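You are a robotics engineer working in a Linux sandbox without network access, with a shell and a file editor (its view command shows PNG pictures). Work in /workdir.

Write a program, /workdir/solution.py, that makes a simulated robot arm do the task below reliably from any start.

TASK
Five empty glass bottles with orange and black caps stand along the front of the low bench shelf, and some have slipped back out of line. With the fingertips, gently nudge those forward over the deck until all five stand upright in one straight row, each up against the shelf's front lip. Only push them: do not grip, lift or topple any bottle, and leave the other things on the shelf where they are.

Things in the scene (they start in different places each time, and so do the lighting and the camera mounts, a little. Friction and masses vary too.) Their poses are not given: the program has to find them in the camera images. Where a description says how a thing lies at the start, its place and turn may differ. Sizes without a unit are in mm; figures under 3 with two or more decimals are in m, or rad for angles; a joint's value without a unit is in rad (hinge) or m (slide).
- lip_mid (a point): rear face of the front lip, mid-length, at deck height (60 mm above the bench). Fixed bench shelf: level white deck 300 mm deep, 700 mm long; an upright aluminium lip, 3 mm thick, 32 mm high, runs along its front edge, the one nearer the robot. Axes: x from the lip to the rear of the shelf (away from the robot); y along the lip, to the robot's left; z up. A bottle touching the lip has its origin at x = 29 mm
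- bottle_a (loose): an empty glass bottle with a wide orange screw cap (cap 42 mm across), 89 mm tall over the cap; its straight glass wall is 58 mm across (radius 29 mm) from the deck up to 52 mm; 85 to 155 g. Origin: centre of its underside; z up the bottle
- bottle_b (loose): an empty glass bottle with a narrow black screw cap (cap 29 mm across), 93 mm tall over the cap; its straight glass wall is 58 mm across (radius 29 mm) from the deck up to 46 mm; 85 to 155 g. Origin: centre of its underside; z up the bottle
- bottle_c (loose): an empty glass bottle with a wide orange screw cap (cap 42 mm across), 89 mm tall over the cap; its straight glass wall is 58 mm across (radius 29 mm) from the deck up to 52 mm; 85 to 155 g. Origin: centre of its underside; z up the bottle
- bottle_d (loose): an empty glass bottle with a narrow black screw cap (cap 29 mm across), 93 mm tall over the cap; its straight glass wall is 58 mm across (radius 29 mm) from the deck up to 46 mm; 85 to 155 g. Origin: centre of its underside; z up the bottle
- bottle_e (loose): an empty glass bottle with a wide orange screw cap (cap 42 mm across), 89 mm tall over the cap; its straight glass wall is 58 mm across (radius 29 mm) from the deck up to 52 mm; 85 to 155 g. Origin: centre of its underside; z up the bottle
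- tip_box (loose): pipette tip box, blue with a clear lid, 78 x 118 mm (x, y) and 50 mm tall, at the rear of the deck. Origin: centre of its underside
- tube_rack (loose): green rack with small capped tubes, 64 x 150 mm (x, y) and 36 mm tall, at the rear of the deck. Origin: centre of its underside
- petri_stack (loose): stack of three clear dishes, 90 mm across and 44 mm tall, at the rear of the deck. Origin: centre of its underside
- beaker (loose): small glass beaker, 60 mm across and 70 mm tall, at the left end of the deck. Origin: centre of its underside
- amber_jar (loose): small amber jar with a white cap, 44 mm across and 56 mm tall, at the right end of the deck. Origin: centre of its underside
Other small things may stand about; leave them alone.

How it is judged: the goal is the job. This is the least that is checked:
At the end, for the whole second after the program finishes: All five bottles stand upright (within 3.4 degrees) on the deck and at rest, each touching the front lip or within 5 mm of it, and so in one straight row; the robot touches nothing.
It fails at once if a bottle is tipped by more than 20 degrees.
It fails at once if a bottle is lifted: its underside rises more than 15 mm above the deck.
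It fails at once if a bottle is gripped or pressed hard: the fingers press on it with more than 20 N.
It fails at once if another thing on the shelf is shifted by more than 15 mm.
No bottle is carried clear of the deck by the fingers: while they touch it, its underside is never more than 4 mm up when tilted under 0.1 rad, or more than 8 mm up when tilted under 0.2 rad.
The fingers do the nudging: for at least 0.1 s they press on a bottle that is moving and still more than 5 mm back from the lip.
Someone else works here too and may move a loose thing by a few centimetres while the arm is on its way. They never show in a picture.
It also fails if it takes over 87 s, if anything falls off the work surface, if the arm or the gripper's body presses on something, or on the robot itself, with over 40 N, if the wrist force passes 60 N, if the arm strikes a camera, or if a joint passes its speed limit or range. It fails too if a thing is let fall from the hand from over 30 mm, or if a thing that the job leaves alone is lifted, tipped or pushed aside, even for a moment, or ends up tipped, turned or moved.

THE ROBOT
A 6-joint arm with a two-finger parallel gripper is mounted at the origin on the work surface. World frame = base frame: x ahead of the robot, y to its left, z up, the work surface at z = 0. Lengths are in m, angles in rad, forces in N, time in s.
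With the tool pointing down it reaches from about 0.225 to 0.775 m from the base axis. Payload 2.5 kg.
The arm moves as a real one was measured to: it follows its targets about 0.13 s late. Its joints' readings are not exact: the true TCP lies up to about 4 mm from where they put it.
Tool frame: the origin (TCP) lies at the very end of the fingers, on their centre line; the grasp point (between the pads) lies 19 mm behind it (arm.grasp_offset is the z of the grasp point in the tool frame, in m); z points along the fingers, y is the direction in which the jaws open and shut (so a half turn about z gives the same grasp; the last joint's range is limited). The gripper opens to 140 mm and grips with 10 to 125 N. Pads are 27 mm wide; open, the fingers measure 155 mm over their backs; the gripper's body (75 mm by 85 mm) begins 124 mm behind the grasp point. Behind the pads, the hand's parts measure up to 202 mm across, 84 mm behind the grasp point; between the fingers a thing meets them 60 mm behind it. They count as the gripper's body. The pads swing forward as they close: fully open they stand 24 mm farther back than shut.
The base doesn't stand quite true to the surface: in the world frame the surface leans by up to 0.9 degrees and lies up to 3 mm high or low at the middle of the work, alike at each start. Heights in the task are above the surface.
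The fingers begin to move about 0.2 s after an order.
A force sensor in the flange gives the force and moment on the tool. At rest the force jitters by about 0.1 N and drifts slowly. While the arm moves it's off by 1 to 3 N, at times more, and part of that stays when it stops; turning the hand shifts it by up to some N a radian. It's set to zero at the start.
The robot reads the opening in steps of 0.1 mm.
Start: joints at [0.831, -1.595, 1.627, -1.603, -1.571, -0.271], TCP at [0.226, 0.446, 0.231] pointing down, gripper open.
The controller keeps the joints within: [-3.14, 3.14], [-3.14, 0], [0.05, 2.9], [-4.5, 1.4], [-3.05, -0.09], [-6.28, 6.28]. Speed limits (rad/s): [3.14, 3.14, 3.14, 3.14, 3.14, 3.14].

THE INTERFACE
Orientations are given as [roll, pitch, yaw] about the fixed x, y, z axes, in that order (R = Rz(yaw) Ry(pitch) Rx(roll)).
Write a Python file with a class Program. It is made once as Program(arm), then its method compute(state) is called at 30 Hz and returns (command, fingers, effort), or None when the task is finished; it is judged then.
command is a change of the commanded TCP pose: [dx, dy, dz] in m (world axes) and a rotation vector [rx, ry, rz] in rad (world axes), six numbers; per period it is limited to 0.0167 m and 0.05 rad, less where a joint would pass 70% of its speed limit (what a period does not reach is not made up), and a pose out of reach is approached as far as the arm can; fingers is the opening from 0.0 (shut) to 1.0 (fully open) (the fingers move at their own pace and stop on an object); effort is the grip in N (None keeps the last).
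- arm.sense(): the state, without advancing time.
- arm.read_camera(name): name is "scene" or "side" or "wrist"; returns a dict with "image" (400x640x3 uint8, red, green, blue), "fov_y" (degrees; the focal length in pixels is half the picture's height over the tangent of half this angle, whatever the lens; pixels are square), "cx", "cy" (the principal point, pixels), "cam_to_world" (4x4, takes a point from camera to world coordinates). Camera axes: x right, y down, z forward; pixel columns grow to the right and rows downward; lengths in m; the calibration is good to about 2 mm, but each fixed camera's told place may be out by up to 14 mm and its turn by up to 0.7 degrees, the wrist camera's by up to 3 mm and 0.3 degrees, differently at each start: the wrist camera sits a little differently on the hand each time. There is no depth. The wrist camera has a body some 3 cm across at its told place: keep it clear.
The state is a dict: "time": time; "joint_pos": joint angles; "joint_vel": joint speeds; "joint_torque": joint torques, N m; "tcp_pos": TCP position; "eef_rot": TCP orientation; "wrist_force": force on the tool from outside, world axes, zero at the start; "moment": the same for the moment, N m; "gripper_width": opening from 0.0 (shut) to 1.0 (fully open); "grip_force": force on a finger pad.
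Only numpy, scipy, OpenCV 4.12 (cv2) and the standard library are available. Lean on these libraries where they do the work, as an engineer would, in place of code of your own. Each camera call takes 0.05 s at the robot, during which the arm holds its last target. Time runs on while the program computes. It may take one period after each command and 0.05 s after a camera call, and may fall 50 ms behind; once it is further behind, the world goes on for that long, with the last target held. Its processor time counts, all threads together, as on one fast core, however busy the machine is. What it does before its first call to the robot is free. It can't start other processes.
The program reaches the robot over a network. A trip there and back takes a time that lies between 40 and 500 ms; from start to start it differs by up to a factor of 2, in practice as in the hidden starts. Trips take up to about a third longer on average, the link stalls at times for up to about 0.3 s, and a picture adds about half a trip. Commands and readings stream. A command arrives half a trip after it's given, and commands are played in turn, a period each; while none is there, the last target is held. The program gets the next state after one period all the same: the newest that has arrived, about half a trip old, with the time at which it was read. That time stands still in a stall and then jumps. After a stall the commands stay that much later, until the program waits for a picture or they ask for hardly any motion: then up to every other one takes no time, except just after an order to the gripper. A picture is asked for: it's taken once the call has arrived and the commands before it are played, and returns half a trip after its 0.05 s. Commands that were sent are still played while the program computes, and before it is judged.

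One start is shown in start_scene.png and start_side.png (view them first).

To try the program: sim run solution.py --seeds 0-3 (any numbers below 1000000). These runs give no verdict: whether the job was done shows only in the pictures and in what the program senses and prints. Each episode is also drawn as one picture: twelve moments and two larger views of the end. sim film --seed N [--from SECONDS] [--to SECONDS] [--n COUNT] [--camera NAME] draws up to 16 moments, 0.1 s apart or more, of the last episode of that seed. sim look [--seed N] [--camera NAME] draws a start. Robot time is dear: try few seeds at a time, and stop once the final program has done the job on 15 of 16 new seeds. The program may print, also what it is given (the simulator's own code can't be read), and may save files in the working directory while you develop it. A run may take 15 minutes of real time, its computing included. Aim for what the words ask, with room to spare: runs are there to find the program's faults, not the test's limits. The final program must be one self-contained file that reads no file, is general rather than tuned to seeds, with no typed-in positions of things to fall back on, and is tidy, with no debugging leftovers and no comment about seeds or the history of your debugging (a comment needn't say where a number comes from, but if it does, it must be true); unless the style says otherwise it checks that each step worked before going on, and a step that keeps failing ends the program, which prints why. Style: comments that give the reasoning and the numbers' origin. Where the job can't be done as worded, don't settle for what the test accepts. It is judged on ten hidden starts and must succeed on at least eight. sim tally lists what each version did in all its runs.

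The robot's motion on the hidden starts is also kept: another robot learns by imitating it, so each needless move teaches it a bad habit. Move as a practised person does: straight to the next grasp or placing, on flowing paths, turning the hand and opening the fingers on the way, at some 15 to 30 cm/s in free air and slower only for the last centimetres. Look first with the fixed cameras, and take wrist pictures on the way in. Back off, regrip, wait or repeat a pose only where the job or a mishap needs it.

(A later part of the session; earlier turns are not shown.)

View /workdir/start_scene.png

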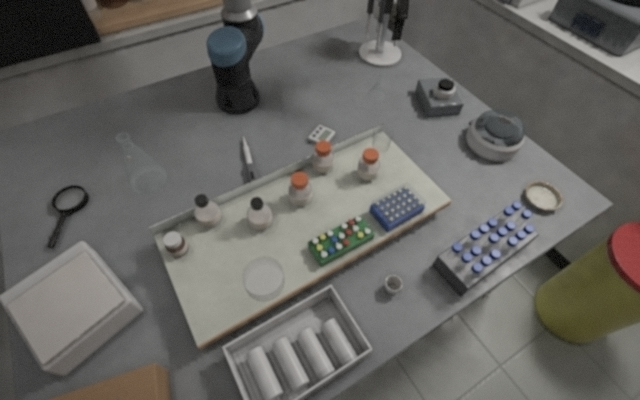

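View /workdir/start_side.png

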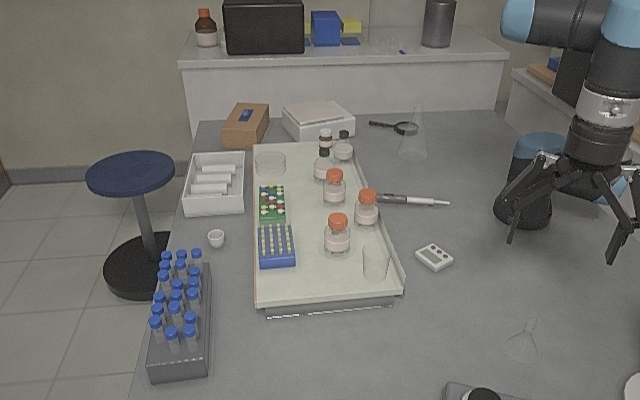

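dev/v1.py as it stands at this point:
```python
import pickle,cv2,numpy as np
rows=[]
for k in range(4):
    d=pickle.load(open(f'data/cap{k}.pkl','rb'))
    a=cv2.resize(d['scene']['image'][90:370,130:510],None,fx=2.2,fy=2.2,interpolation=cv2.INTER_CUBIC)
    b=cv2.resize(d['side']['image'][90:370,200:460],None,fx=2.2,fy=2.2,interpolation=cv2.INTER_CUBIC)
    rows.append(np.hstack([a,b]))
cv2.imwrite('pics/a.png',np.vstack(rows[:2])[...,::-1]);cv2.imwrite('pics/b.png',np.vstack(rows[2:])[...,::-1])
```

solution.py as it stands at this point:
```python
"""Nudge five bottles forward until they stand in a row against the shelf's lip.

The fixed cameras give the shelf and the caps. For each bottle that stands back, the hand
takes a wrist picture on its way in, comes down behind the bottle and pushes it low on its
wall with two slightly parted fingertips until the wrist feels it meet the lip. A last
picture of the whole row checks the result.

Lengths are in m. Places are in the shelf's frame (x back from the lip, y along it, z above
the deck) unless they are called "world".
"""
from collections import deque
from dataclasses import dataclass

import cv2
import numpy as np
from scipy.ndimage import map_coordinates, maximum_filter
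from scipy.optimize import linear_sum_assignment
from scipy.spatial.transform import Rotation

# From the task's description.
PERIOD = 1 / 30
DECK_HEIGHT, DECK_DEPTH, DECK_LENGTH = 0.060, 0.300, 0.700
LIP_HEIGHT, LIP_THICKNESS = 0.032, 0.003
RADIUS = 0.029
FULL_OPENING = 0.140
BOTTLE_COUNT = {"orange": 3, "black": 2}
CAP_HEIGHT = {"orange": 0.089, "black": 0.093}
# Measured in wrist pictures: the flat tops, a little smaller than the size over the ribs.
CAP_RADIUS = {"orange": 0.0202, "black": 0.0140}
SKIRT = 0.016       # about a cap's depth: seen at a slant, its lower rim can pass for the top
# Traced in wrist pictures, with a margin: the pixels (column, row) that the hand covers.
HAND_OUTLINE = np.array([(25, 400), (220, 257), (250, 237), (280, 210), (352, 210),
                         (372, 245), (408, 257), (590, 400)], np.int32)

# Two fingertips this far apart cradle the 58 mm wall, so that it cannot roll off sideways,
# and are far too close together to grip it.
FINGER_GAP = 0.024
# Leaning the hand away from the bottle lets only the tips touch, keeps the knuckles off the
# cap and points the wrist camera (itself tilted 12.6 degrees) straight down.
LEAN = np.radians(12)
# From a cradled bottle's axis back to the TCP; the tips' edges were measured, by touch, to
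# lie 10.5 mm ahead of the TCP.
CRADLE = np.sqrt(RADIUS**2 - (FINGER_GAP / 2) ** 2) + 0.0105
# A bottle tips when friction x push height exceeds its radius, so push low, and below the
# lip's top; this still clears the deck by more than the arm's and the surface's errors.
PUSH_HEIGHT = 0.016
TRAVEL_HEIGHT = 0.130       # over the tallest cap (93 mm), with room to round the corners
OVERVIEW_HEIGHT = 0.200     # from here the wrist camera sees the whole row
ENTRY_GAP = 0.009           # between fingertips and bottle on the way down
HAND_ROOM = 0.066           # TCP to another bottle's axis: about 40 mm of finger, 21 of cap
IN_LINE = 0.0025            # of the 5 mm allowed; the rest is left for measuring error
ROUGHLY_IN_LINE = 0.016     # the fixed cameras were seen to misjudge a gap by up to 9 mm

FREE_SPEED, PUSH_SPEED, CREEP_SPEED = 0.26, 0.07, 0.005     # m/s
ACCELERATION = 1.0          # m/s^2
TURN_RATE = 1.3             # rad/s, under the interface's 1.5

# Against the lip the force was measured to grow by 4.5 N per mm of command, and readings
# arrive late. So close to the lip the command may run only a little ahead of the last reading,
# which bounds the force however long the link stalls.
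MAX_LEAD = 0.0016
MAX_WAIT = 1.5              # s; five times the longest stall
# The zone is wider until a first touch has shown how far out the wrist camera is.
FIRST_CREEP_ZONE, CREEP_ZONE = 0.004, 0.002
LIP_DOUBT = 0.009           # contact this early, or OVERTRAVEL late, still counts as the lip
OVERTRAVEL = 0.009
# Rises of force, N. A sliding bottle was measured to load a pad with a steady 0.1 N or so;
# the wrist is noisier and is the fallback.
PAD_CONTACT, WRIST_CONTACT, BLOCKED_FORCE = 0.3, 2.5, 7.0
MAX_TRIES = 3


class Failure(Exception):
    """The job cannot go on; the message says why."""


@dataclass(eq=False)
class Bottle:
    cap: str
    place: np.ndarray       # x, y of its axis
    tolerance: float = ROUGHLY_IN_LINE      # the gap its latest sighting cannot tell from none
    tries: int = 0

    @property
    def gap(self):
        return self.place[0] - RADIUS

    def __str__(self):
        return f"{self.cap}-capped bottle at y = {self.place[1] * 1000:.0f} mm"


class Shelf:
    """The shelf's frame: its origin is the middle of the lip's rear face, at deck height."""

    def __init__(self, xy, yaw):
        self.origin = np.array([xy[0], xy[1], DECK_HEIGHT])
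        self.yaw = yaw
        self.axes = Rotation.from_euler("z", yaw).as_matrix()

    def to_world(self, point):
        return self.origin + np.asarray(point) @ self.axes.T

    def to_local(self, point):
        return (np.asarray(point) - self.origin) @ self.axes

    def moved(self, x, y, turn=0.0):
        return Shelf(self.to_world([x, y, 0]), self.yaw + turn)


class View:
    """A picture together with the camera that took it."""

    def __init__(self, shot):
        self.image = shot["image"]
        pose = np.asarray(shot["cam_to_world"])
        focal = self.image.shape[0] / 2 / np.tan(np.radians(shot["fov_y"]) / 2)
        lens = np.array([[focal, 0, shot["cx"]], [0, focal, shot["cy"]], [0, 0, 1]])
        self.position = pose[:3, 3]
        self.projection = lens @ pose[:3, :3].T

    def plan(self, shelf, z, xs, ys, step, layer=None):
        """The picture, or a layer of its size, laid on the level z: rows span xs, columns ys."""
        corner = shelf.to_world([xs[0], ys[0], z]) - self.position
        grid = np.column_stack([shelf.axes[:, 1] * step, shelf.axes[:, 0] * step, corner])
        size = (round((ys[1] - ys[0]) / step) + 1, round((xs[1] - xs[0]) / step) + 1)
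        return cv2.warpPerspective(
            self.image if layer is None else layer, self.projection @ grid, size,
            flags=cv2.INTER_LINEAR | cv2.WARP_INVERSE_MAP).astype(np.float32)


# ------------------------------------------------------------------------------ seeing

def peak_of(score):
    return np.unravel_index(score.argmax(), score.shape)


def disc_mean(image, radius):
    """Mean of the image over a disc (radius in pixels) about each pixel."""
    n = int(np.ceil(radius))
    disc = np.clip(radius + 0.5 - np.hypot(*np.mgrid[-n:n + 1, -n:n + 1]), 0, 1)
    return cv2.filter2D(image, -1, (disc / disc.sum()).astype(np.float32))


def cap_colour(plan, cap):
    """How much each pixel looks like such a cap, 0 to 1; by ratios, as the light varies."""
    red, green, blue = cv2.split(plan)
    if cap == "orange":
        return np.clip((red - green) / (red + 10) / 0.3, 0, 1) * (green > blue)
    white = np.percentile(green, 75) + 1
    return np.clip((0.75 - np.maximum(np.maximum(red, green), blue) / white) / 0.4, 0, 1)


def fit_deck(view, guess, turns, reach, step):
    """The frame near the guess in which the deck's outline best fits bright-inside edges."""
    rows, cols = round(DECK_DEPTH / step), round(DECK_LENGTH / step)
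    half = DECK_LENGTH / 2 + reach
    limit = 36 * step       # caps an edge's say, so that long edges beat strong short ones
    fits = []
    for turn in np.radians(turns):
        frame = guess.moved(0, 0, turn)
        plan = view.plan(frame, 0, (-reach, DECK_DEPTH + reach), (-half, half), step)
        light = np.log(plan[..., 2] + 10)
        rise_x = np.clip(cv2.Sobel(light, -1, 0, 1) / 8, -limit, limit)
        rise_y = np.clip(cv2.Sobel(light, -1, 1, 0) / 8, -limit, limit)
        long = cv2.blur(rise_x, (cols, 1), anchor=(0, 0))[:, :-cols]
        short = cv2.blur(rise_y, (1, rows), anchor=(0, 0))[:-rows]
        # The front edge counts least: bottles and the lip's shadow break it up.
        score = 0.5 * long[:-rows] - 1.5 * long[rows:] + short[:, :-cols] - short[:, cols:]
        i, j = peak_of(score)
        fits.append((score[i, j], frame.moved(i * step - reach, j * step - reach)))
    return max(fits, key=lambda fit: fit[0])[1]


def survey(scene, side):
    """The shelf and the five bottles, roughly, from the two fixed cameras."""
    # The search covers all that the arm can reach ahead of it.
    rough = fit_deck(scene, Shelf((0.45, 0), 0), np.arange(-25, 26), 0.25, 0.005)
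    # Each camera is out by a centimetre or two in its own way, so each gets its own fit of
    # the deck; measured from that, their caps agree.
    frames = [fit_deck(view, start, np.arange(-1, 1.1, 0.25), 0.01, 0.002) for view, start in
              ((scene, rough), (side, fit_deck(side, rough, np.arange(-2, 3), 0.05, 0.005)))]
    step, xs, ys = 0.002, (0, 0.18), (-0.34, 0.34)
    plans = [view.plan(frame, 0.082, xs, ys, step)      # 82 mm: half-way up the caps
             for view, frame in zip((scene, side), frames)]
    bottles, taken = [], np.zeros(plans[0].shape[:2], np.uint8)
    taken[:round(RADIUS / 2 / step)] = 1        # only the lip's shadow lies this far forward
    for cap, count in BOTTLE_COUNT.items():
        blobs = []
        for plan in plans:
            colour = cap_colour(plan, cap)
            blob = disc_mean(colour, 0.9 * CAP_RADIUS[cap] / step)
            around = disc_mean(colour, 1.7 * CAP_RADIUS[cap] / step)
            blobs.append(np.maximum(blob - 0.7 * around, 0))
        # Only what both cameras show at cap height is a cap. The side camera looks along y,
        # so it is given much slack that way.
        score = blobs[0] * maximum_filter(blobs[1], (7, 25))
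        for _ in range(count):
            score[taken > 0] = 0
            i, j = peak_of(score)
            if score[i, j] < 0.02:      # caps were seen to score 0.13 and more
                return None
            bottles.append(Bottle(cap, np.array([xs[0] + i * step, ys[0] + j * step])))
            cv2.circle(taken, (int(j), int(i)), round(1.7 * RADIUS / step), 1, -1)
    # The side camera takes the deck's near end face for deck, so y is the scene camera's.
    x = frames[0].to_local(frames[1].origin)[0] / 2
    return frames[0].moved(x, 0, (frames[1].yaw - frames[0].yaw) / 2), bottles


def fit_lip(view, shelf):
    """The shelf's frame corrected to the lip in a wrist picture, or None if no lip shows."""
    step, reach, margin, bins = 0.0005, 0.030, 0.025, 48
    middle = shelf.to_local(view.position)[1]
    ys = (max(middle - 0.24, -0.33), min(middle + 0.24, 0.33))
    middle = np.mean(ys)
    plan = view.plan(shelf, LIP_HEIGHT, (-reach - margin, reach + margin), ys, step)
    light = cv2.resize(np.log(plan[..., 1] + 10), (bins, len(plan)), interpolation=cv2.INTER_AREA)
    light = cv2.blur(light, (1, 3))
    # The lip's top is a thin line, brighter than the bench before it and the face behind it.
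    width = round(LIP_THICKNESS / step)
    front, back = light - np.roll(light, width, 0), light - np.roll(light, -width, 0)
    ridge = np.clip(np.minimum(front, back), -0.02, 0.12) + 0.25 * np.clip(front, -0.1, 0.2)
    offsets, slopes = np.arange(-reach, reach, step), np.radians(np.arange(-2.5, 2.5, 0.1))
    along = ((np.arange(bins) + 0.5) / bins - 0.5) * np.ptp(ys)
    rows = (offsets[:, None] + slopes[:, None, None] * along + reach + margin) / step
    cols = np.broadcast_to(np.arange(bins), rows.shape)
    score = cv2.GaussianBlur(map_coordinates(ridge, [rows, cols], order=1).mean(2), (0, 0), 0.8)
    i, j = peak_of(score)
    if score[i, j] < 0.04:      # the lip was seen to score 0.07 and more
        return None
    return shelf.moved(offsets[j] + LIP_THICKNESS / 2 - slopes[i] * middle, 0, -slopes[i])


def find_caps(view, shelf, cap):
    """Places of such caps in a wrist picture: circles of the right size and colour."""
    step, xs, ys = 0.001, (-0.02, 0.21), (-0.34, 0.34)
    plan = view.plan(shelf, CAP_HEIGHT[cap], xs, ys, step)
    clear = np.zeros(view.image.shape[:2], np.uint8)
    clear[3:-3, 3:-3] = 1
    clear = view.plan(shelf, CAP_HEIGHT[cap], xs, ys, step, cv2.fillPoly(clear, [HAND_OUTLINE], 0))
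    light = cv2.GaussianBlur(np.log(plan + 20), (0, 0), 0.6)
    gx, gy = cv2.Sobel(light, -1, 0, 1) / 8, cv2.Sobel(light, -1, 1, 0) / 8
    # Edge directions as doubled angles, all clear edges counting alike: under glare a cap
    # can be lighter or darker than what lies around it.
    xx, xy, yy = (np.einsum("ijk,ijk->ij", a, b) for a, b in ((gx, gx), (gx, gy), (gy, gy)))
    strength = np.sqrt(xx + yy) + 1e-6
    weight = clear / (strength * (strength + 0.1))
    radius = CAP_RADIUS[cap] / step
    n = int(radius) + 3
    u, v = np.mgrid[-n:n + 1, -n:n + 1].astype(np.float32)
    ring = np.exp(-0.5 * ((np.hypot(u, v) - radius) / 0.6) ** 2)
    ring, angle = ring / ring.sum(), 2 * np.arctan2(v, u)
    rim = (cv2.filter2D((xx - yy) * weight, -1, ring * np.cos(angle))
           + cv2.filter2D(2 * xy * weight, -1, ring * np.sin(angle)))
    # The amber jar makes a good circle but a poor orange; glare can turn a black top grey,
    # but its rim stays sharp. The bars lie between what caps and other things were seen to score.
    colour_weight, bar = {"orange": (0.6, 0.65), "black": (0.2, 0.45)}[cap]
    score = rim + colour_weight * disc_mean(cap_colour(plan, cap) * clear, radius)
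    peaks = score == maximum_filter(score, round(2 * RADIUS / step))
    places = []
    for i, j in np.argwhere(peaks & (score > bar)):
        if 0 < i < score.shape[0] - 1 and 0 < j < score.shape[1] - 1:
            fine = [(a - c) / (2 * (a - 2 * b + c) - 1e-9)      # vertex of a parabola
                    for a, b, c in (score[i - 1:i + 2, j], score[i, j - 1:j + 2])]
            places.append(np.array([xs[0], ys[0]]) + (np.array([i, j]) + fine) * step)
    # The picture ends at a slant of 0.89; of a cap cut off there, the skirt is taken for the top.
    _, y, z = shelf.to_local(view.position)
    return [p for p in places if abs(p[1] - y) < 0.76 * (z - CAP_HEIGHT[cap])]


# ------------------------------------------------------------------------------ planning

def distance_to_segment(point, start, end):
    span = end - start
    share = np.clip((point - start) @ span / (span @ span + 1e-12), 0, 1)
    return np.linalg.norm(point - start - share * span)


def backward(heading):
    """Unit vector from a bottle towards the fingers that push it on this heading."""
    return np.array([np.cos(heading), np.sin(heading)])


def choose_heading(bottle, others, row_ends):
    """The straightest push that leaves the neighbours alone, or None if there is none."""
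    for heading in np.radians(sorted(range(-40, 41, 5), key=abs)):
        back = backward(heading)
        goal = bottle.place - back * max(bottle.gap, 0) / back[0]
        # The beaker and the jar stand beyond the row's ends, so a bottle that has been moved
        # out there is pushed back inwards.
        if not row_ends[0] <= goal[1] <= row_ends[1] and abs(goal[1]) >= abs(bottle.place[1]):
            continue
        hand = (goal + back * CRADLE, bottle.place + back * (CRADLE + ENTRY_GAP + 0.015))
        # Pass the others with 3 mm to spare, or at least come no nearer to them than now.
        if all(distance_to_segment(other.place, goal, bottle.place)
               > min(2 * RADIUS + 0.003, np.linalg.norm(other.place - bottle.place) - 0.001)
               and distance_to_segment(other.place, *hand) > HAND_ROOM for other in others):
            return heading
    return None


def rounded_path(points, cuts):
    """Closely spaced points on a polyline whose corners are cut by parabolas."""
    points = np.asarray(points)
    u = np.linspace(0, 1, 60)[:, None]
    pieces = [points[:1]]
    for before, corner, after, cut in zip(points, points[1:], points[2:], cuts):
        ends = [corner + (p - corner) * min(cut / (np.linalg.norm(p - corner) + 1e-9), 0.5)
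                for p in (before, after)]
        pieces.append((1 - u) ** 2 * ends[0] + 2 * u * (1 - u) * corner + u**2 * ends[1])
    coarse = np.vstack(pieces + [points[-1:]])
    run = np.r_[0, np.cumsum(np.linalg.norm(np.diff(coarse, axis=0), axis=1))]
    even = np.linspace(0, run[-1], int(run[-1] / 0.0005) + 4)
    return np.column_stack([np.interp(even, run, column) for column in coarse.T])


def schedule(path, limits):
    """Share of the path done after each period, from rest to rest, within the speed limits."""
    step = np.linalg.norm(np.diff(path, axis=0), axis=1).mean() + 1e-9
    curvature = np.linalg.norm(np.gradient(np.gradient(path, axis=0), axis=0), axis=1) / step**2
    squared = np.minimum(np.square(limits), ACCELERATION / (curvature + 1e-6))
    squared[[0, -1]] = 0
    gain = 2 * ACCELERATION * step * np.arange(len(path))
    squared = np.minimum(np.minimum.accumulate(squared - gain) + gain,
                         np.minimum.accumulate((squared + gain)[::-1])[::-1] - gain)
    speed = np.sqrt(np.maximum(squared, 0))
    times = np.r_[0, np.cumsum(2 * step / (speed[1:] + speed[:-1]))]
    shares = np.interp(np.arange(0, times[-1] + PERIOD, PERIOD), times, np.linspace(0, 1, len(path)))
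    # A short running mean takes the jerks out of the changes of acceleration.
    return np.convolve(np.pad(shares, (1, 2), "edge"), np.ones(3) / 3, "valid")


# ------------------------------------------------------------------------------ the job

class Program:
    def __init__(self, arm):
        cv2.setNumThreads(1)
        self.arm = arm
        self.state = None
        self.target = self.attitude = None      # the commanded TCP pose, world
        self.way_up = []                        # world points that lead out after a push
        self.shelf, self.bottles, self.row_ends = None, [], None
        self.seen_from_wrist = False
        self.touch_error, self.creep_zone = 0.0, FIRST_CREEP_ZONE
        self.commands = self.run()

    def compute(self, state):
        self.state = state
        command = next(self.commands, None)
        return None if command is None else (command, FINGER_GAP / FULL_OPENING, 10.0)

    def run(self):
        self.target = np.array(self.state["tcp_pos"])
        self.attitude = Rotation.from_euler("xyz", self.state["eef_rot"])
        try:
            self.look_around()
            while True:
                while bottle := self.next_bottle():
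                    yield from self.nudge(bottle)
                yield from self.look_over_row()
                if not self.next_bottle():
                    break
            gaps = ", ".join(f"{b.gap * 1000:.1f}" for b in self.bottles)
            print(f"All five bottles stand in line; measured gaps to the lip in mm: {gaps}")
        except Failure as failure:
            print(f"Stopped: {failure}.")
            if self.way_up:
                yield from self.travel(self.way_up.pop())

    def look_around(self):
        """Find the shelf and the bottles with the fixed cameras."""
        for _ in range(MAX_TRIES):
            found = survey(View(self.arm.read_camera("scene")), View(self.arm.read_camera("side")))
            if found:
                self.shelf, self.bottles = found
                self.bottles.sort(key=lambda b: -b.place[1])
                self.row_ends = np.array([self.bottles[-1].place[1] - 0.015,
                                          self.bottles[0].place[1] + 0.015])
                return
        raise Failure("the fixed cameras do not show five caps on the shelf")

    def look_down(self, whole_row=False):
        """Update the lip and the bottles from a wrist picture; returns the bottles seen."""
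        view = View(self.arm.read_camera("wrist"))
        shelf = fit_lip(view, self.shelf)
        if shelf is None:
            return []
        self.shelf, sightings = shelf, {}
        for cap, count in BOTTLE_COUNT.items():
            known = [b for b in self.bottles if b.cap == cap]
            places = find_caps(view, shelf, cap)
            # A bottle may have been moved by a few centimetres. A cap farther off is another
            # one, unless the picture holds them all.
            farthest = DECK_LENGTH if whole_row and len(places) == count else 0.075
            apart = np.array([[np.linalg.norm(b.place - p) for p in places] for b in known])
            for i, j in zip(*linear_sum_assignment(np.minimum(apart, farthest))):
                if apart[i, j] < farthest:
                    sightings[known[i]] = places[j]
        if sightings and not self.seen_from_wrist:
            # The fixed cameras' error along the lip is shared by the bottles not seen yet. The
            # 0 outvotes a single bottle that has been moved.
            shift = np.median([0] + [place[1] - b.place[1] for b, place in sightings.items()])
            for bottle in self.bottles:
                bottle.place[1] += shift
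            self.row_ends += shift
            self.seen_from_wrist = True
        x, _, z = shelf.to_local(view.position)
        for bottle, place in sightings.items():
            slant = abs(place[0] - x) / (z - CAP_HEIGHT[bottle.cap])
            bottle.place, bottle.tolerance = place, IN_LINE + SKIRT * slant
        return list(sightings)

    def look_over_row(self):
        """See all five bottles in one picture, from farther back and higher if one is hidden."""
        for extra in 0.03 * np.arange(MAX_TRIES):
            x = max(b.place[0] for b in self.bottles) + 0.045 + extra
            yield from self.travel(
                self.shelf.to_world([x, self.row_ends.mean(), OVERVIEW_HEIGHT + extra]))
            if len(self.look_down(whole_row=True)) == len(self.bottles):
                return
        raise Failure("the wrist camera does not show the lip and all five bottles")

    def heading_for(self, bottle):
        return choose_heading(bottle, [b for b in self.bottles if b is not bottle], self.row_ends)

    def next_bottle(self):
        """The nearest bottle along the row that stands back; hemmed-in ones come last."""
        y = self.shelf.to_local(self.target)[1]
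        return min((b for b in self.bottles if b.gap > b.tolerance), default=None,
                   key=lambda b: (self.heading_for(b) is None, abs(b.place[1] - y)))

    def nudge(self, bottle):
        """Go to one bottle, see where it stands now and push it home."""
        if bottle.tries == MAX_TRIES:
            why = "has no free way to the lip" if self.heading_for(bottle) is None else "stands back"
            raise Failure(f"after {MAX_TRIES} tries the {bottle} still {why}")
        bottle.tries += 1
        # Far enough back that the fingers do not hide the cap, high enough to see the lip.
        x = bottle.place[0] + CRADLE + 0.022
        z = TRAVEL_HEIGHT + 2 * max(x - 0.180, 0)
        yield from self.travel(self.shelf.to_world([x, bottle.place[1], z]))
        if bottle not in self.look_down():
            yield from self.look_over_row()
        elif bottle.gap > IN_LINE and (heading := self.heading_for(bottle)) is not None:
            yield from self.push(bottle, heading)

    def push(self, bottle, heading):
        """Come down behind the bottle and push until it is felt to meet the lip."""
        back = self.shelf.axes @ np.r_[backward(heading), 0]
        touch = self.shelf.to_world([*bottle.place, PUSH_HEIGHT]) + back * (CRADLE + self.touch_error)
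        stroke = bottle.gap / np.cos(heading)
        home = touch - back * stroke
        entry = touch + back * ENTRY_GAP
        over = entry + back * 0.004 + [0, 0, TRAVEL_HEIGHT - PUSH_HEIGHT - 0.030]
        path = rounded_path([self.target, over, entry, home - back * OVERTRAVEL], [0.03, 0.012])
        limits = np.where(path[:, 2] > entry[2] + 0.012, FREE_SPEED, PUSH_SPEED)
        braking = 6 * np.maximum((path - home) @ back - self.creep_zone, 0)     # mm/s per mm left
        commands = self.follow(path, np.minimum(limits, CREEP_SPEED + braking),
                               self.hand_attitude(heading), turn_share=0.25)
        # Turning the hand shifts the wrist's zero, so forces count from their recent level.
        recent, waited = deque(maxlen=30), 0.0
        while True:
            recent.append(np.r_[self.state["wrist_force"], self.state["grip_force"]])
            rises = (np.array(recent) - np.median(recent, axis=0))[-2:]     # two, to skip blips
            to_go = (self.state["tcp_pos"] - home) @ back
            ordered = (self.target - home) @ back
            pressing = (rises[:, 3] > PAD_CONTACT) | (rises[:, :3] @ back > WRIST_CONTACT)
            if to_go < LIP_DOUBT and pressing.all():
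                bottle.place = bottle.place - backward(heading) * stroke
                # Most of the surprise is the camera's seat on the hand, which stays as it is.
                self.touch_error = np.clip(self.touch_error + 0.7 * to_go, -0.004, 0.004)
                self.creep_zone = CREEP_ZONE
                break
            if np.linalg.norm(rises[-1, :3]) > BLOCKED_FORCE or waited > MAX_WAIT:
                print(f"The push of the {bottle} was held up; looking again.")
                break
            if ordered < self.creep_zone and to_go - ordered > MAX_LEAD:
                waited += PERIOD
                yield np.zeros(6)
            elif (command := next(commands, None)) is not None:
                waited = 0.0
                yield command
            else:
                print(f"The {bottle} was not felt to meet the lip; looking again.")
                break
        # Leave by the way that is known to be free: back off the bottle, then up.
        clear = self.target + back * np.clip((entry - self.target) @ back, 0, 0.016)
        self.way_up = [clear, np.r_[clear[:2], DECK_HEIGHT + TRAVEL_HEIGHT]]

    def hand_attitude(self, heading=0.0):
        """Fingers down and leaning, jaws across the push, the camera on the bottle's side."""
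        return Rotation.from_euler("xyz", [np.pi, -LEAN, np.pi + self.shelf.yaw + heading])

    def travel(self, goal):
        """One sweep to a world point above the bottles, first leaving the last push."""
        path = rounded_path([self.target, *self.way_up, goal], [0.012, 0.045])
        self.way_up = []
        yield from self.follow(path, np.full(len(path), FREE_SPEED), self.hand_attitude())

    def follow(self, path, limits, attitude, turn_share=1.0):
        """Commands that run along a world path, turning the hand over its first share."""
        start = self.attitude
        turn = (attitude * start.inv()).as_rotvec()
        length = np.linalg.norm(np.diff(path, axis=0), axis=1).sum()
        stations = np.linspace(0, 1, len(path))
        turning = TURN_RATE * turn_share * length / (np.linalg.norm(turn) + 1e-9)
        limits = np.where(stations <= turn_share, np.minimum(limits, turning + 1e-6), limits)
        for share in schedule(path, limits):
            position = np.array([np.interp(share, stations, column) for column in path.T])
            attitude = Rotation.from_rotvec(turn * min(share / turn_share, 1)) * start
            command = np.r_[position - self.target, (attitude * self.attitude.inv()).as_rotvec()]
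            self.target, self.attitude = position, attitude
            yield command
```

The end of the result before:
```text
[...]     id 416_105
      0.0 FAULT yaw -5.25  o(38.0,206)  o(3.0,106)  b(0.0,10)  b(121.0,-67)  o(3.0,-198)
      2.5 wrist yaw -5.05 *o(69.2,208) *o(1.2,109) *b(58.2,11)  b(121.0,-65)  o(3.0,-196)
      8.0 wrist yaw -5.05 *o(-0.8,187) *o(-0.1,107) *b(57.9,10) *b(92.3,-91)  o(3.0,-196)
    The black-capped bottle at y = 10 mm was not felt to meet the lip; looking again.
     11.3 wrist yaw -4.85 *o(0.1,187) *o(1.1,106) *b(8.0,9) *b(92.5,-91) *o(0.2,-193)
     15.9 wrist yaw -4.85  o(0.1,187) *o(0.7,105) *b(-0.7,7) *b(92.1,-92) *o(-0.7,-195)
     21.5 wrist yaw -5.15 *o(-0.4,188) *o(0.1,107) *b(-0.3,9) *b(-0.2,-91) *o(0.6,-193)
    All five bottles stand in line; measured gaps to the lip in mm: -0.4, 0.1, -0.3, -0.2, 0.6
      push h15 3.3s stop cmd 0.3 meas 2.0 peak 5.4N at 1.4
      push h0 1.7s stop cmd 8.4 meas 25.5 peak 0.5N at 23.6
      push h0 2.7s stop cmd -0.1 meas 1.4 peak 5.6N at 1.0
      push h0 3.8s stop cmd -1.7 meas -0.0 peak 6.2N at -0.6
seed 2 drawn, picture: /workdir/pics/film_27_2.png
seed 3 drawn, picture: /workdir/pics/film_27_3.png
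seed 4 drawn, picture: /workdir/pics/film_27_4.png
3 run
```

```bash
cd /workdir; python3 - <<'E'
s=open('solution.py').read()
a='''                print(f"The {bottle} was not felt to meet the lip; looking again.")
'''
assert a in s
s=s.replace(a,a+'''                # It is somewhere along the stroke, so look for it from half-way.
                bottle.place, bottle.tolerance = bottle.place - backward(heading) * stroke / 2, 0.0
''')
open('solution.py','w').write(s)
E
sed -n 1,100p solution.py; awk 'length>100' solution.py; sim film --seed 4 --from 16 --to 20.5 --n 12 --camera side
```

```text
"""Nudge five bottles forward until they stand in a row against the shelf's lip.

The fixed cameras give the shelf and the caps. For each bottle that stands back, the hand
takes a wrist picture on its way in, comes down behind the bottle and pushes it low on its
wall with two slightly parted fingertips until the wrist feels it meet the lip. A last
picture of the whole row checks the result.

Lengths are in m. Places are in the shelf's frame (x back from the lip, y along it, z above
the deck) unless they are called "world".
"""
from collections import deque
from dataclasses import dataclass

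import cv2
import numpy as np
from scipy.ndimage import map_coordinates, maximum_filter
from scipy.optimize import linear_sum_assignment
from scipy.spatial.transform import Rotation

# From the task's description.
PERIOD = 1 / 30
DECK_HEIGHT, DECK_DEPTH, DECK_LENGTH = 0.060, 0.300, 0.700
LIP_HEIGHT, LIP_THICKNESS = 0.032, 0.003
RADIUS = 0.029
FULL_OPENING = 0.140
BOTTLE_COUNT = {"orange": 3, "black": 2}
CAP_HEIGHT = {"orange": 0.089, "black": 0.093}
# Measured in wrist pictures: the flat tops, a little smaller than the size over the ribs.
CAP_RADIUS = {"orange": 0.0202, "black": 0.0140}
SKIRT = 0.016       # about a cap's depth: seen at a slant, its lower rim can pass for the top
# Traced in wrist pictures, with a margin: the pixels (column, row) that the hand covers.
HAND_OUTLINE = np.array([(25, 400), (220, 257), (250, 237), (280, 210), (352, 210),
                         (372, 245), (408, 257), (590, 400)], np.int32)

# Two fingertips this far apart cradle the 58 mm wall, so that it cannot roll off sideways,
# and are far too close together to grip it.
FINGER_GAP = 0.024
# Leaning the hand away from the bottle lets only the tips touch, keeps the knuckles off the
# cap and points the wrist camera (itself tilted 12.6 degrees) straight down.
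LEAN = np.radians(12)
# From a cradled bottle's axis back to the TCP; the tips' edges were measured, by touch, to
# lie 10.5 mm ahead of the TCP.
CRADLE = np.sqrt(RADIUS**2 - (FINGER_GAP / 2) ** 2) + 0.0105
# A bottle tips when friction x push height exceeds its radius, so push low, and below the
# lip's top; this still clears the deck by more than the arm's and the surface's errors.
PUSH_HEIGHT = 0.016
TRAVEL_HEIGHT = 0.130       # over the tallest cap (93 mm), with room to round the corners
OVERVIEW_HEIGHT = 0.200     # from here the wrist camera sees the whole row
ENTRY_GAP = 0.009           # between fingertips and bottle on the way down
HAND_ROOM = 0.066           # TCP to another bottle's axis: about 40 mm of finger, 21 of cap
IN_LINE = 0.0025            # of the 5 mm allowed; the rest is left for measuring error
ROUGHLY_IN_LINE = 0.016     # the fixed cameras were seen to misjudge a gap by up to 9 mm

FREE_SPEED, PUSH_SPEED, CREEP_SPEED = 0.26, 0.07, 0.005     # m/s
ACCELERATION = 1.0          # m/s^2
TURN_RATE = 1.3             # rad/s, under the interface's 1.5

# Against the lip the force was measured to grow by 4.5 N per mm of command, and readings
# arrive late. So close to the lip the command may run only a little ahead of the last reading,
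# which bounds the force however long the link stalls.
MAX_LEAD = 0.0016
MAX_WAIT = 1.5              # s; five times the longest stall
# The zone is wider until a first touch has shown how far out the wrist camera is.
FIRST_CREEP_ZONE, CREEP_ZONE = 0.004, 0.002
LIP_DOUBT = 0.009           # contact this early, or OVERTRAVEL late, still counts as the lip
OVERTRAVEL = 0.009
# Rises of force, N. A sliding bottle was measured to load a pad with a steady 0.1 N or so;
# the wrist is noisier and is the fallback.
PAD_CONTACT, WRIST_CONTACT, BLOCKED_FORCE = 0.3, 2.5, 7.0
MAX_TRIES = 3


class Failure(Exception):
    """The job cannot go on; the message says why."""


@dataclass(eq=False)
class Bottle:
    cap: str
    place: np.ndarray       # x, y of its axis
    tolerance: float = ROUGHLY_IN_LINE      # the gap its latest sighting cannot tell from none
    tries: int = 0

    @property
    def gap(self):
        return self.place[0] - RADIUS

    def __str__(self):
        return f"{self.cap}-capped bottle at y = {self.place[1] * 1000:.0f} mm"


class Shelf:
    """The shelf's frame: its origin is the middle of the lip's rear face, at deck height."""

    def __init__(self, xy, yaw):
        self.origin = np.array([xy[0], xy[1], DECK_HEIGHT])
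        self.yaw = yaw
        self.axes = Rotation.from_euler("z", yaw).as_matrix()

    def to_world(self, point):
    shares = np.interp(np.arange(0, times[-1] + PERIOD, PERIOD), times, np.linspace(0, 1, len(path)))
            why = "has no free way to the lip" if self.heading_for(bottle) is None else "stands back"
        touch = self.shelf.to_world([*bottle.place, PUSH_HEIGHT]) + back * (CRADLE + self.touch_error)
picture: /workdir/pics/part_0_4.png
```

View /workdir/pics/part_0_4.png

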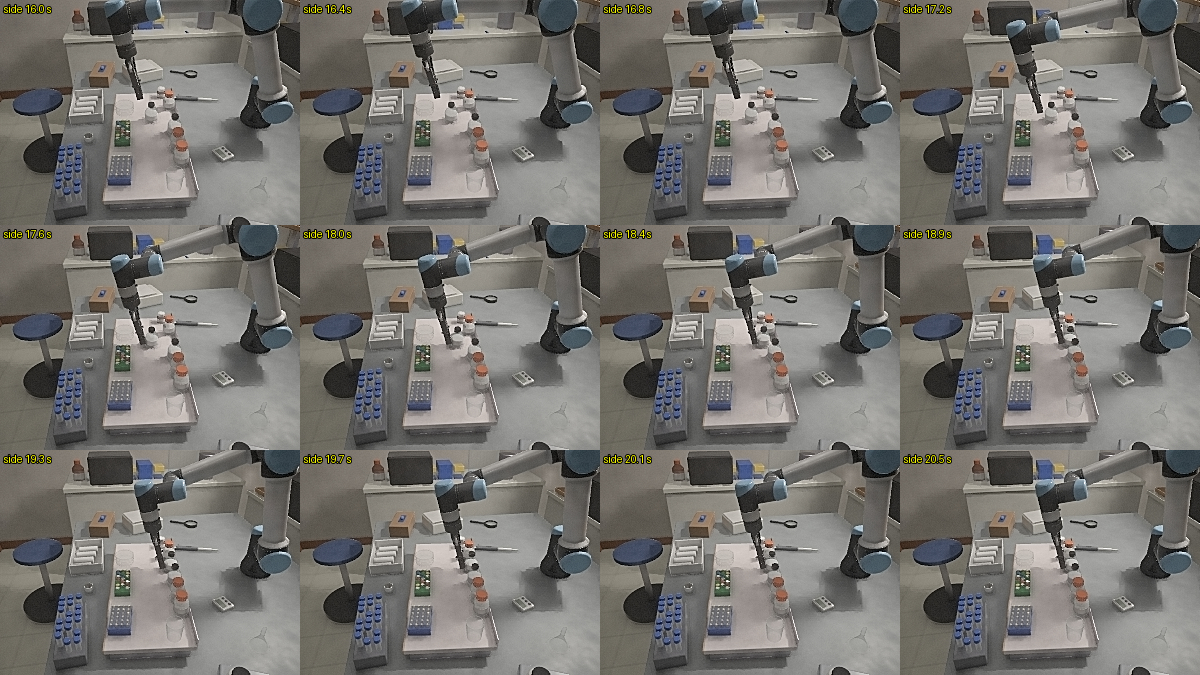

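```bash
cd /workdir; python3 - <<'E'
s=open('solution.py').read()
def rep(a,b):
    global s
    assert s.count(a)==1,a
    s=s.replace(a,b)
rep("until the wrist feels it meet the lip","until they feel it meet the lip")
rep("    shares = np.interp(np.arange(0, times[-1] + PERIOD, PERIOD), times, np.linspace(0, 1, len(path)))","    ticks = np.arange(0, times[-1] + PERIOD, PERIOD)\n    shares = np.interp(ticks, times, np.linspace(0, 1, len(path)))")
rep('"has no free way to the lip" if','"is hemmed in" if')
rep("        touch = self.shelf.to_world([*bottle.place, PUSH_HEIGHT]) + back * (CRADLE + self.touch_error)","        axis = self.shelf.to_world([*bottle.place, PUSH_HEIGHT])\n        touch = axis + back * (CRADLE + self.touch_error)")
rep("# arrive late. So close to the lip the command may run only a little ahead of the last reading,\n# which bounds","# arrive late. So, in a zone close to the lip, the command may run only a little ahead of the last\n# reading, which bounds")
open('solution.py','w').write(s)
E
sim run solution.py --seeds 100-107
```

```text
seed 100: ran (20.36 s, 0.2 s of it while the program computed)
  peaks (forces smoothed over 0.04 s; joint_speed as a share of its limit): {'wrist_N': 5.31, 'joint_speed': 0.5}
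  printed:
    All five bottles stand in line; measured gaps to the lip in mm: -0.2, 0.1, -0.2, -0.7, 0.1
seed 101: ran (19.44 s, 0.15 s of it while the program computed)
  peaks (forces smoothed over 0.04 s; joint_speed as a share of its limit): {'wrist_N': 5.66, 'joint_speed': 0.56}
  printed:
    All five bottles stand in line; measured gaps to the lip in mm: -1.1, 0.1, -1.5, 0.1, -0.1
seed 102: ran (19.72 s, 0.1 s of it while the program computed)
  peaks (forces smoothed over 0.04 s; joint_speed as a share of its limit): {'wrist_N': 5.56, 'joint_speed': 0.55}
  printed:
    All five bottles stand in line; measured gaps to the lip in mm: -1.1, -0.7, -1.8, -1.3, -0.6
seed 103: ran (19.44 s, 0.1 s of it while the program computed)
  peaks (forces smoothed over 0.04 s; joint_speed as a share of its limit): {'wrist_N': 6.09, 'joint_speed': 0.58}
  printed:
    All five bottles stand in line; measured gaps to the lip in mm: 0.3, 0.5, -0.9, -1.2, -1.1
seed 104: ran (18.96 s, 0.17 s of it while the program computed)
  peaks (forces smoothed over 0.04 s; joint_speed as a share of its limit): {'wrist_N': 5.85, 'joint_speed': 0.58}
  printed:
    All five bottles stand in line; measured gaps to the lip in mm: -0.6, 0.3, -0.2, 0.1, 0.8
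seed 105: ran (18.82 s, 0.06 s of it while the program computed)
  peaks (forces smoothed over 0.04 s; joint_speed as a share of its limit): {'wrist_N': 6.46, 'joint_speed': 0.56}
  printed:
    All five bottles stand in line; measured gaps to the lip in mm: -0.8, 0.0, -1.8, -1.3, -1.5
seed 106: ran (19.73 s, 0.15 s of it while the program computed)
  peaks (forces smoothed over 0.04 s; joint_speed as a share of its limit): {'wrist_N': 5.37, 'joint_speed': 0.53}
  printed:
    All five bottles stand in line; measured gaps to the lip in mm: -0.2, -0.4, -0.5, -1.0, -0.6
seed 107: ran (18.82 s, 0.07 s of it while the program computed)
  peaks (forces smoothed over 0.04 s; joint_speed as a share of its limit): {'wrist_N': 6.6, 'joint_speed': 0.58}
  printed:
    All five bottles stand in line; measured gaps to the lip in mm: -1.1, -0.2, -0.8, -0.0, 0.6
seed 100 drawn, picture: /workdir/pics/film_35_100.png
seed 101 drawn, picture: /workdir/pics/film_35_101.png
seed 102 drawn, picture: /workdir/pics/film_35_102.png
seed 103 drawn, picture: /workdir/pics/film_35_103.png
seed 104 drawn, picture: /workdir/pics/film_35_104.png
seed 105 drawn, picture: /workdir/pics/film_35_105.png
seed 106 drawn, picture: /workdir/pics/film_35_106.png
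seed 107 drawn, picture: /workdir/pics/film_35_107.png
8 run
```

```bash
cd /workdir; sim run solution.py --seeds 108-115 | grep -v drawn; python3 - <<'E'
import cv2,glob,numpy as np
T=[]
for s in range(100,116):
    im=cv2.imread(glob.glob(f'pics/film_*_{s}.png')[0]);t=np.hstack([im[775:1125,:600],im[775:1125,760:1060]]);t=cv2.resize(t,None,fx=.7,fy=.7,interpolation=cv2.INTER_AREA)
    cv2.putText(t,str(s),(4,18),0,.6,(0,255,255),2);T.append(t)
T+= [T[0]*0]*2
cv2.imwrite('pics/a.png',np.vstack([np.hstack(T[i:i+3]) for i in range(0,18,3)]))
E
sim tally
```

View /workdir/pics/a.png

```text
seed 108: ran (19.2 s, 0.1 s of it while the program computed)
  peaks (forces smoothed over 0.04 s; joint_speed as a share of its limit): {'wrist_N': 6.1, 'joint_speed': 0.57}
  printed:
    All five bottles stand in line; measured gaps to the lip in mm: -1.5, -0.8, -0.5, -1.0, -0.4
seed 109: ran (19.16 s, 0.1 s of it while the program computed)
  peaks (forces smoothed over 0.04 s; joint_speed as a share of its limit): {'wrist_N': 5.56, 'joint_speed': 0.56}
  printed:
    All five bottles stand in line; measured gaps to the lip in mm: -0.5, 0.3, -0.1, -0.8, -0.4
seed 110: ran (19.68 s, 0.05 s of it while the program computed)
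  peaks (forces smoothed over 0.04 s; joint_speed as a share of its limit): {'wrist_N': 6.35, 'joint_speed': 0.57}
  printed:
    All five bottles stand in line; measured gaps to the lip in mm: -1.0, -0.9, -0.9, -0.4, -0.5
seed 111: ran (18.67 s, 0.16 s of it while the program computed)
  peaks (forces smoothed over 0.04 s; joint_speed as a share of its limit): {'wrist_N': 6.66, 'joint_speed': 0.56}
  printed:
    All five bottles stand in line; measured gaps to the lip in mm: -1.6, -0.1, -0.8, -1.9, -0.2
seed 112: ran (19.28 s, 0.1 s of it while the program computed)
  peaks (forces smoothed over 0.04 s; joint_speed as a share of its limit): {'wrist_N': 5.4, 'joint_speed': 0.58}
  printed:
    All five bottles stand in line; measured gaps to the lip in mm: -1.1, -0.9, -1.2, -1.1, -0.4
seed 113: ran (18.65 s, 0.16 s of it while the program computed)
  peaks (forces smoothed over 0.04 s; joint_speed as a share of its limit): {'wrist_N': 6.46, 'joint_speed': 0.6}
  printed:
    All five bottles stand in line; measured gaps to the lip in mm: 0.1, 0.6, 0.1, 0.1, 0.8
seed 114: ran (19.05 s, 0.1 s of it while the program computed)
  peaks (forces smoothed over 0.04 s; joint_speed as a share of its limit): {'wrist_N': 5.55, 'joint_speed': 0.58}
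  printed:
    All five bottles stand in line; measured gaps to the lip in mm: -0.3, -0.6, -2.1, -2.5, -2.4
seed 115: ran (18.11 s, 0.15 s of it while the program computed)
  peaks (forces smoothed over 0.04 s; joint_speed as a share of its limit): {'wrist_N': 5.72, 'joint_speed': 0.59}
  printed:
    All five bottles stand in line; measured gaps to the lip in mm: -1.2, -1.0, -1.2, -1.5, -1.1
8 run
version 1, dev/cap.py: 4 runs, on seeds 0-3; peak wrist force 0 N, highest fall 0 mm, largest shift of a thing to be left alone 0 mm
version 2, dev/probe.py: 4 runs, on seeds 0-3; peak wrist force 2 N, highest fall 0 mm, largest shift of a thing to be left alone 0 mm
version 3, dev/logged.py: 2 runs, on seeds 0-1; peak wrist force 14 N, highest fall 0 mm, largest shift of a thing to be left alone 0 mm
version 4, dev/logged.py: 6 runs, on seeds 2-7; peak wrist force 7 N, highest fall 0 mm, largest shift of a thing to be left alone 0 mm
version 5, dev/logged.py: 8 runs, on seeds 8-15; peak wrist force 5 N, highest fall 0 mm, largest shift of a thing to be left alone 0 mm
version 6, dev/faulty.py: 3 runs, on seeds 2-4; peak wrist force 6 N, highest fall 0 mm, largest shift of a thing to be left alone 0 mm
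version 7, solution.py as it stands: 16 runs, on seeds 100-115; peak wrist force 7 N, highest fall 0 mm, largest shift of a thing to be left alone 0 mm
```

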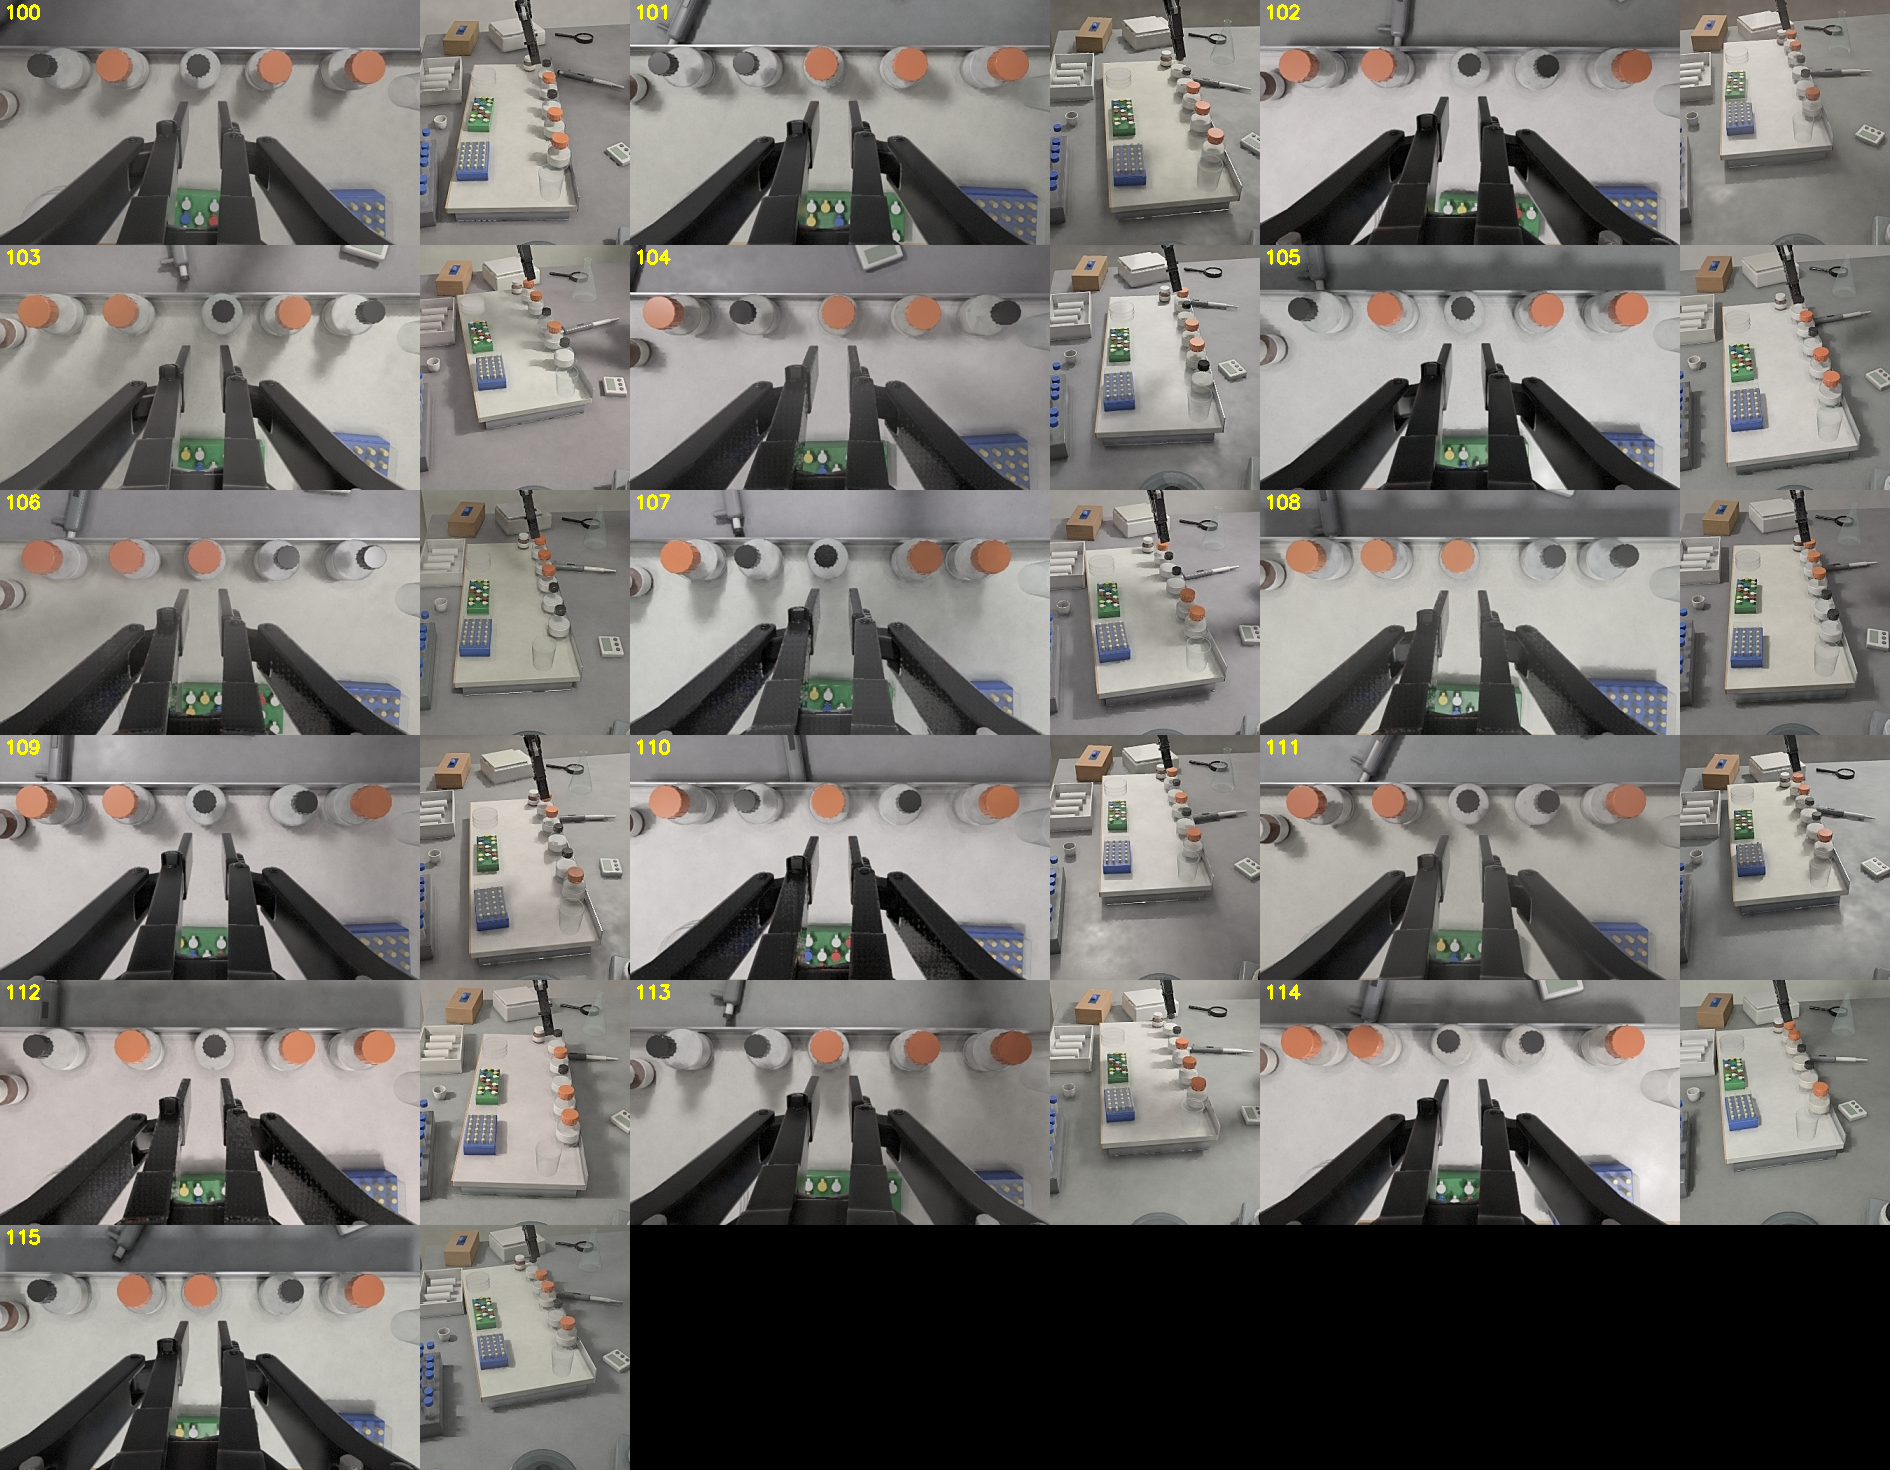

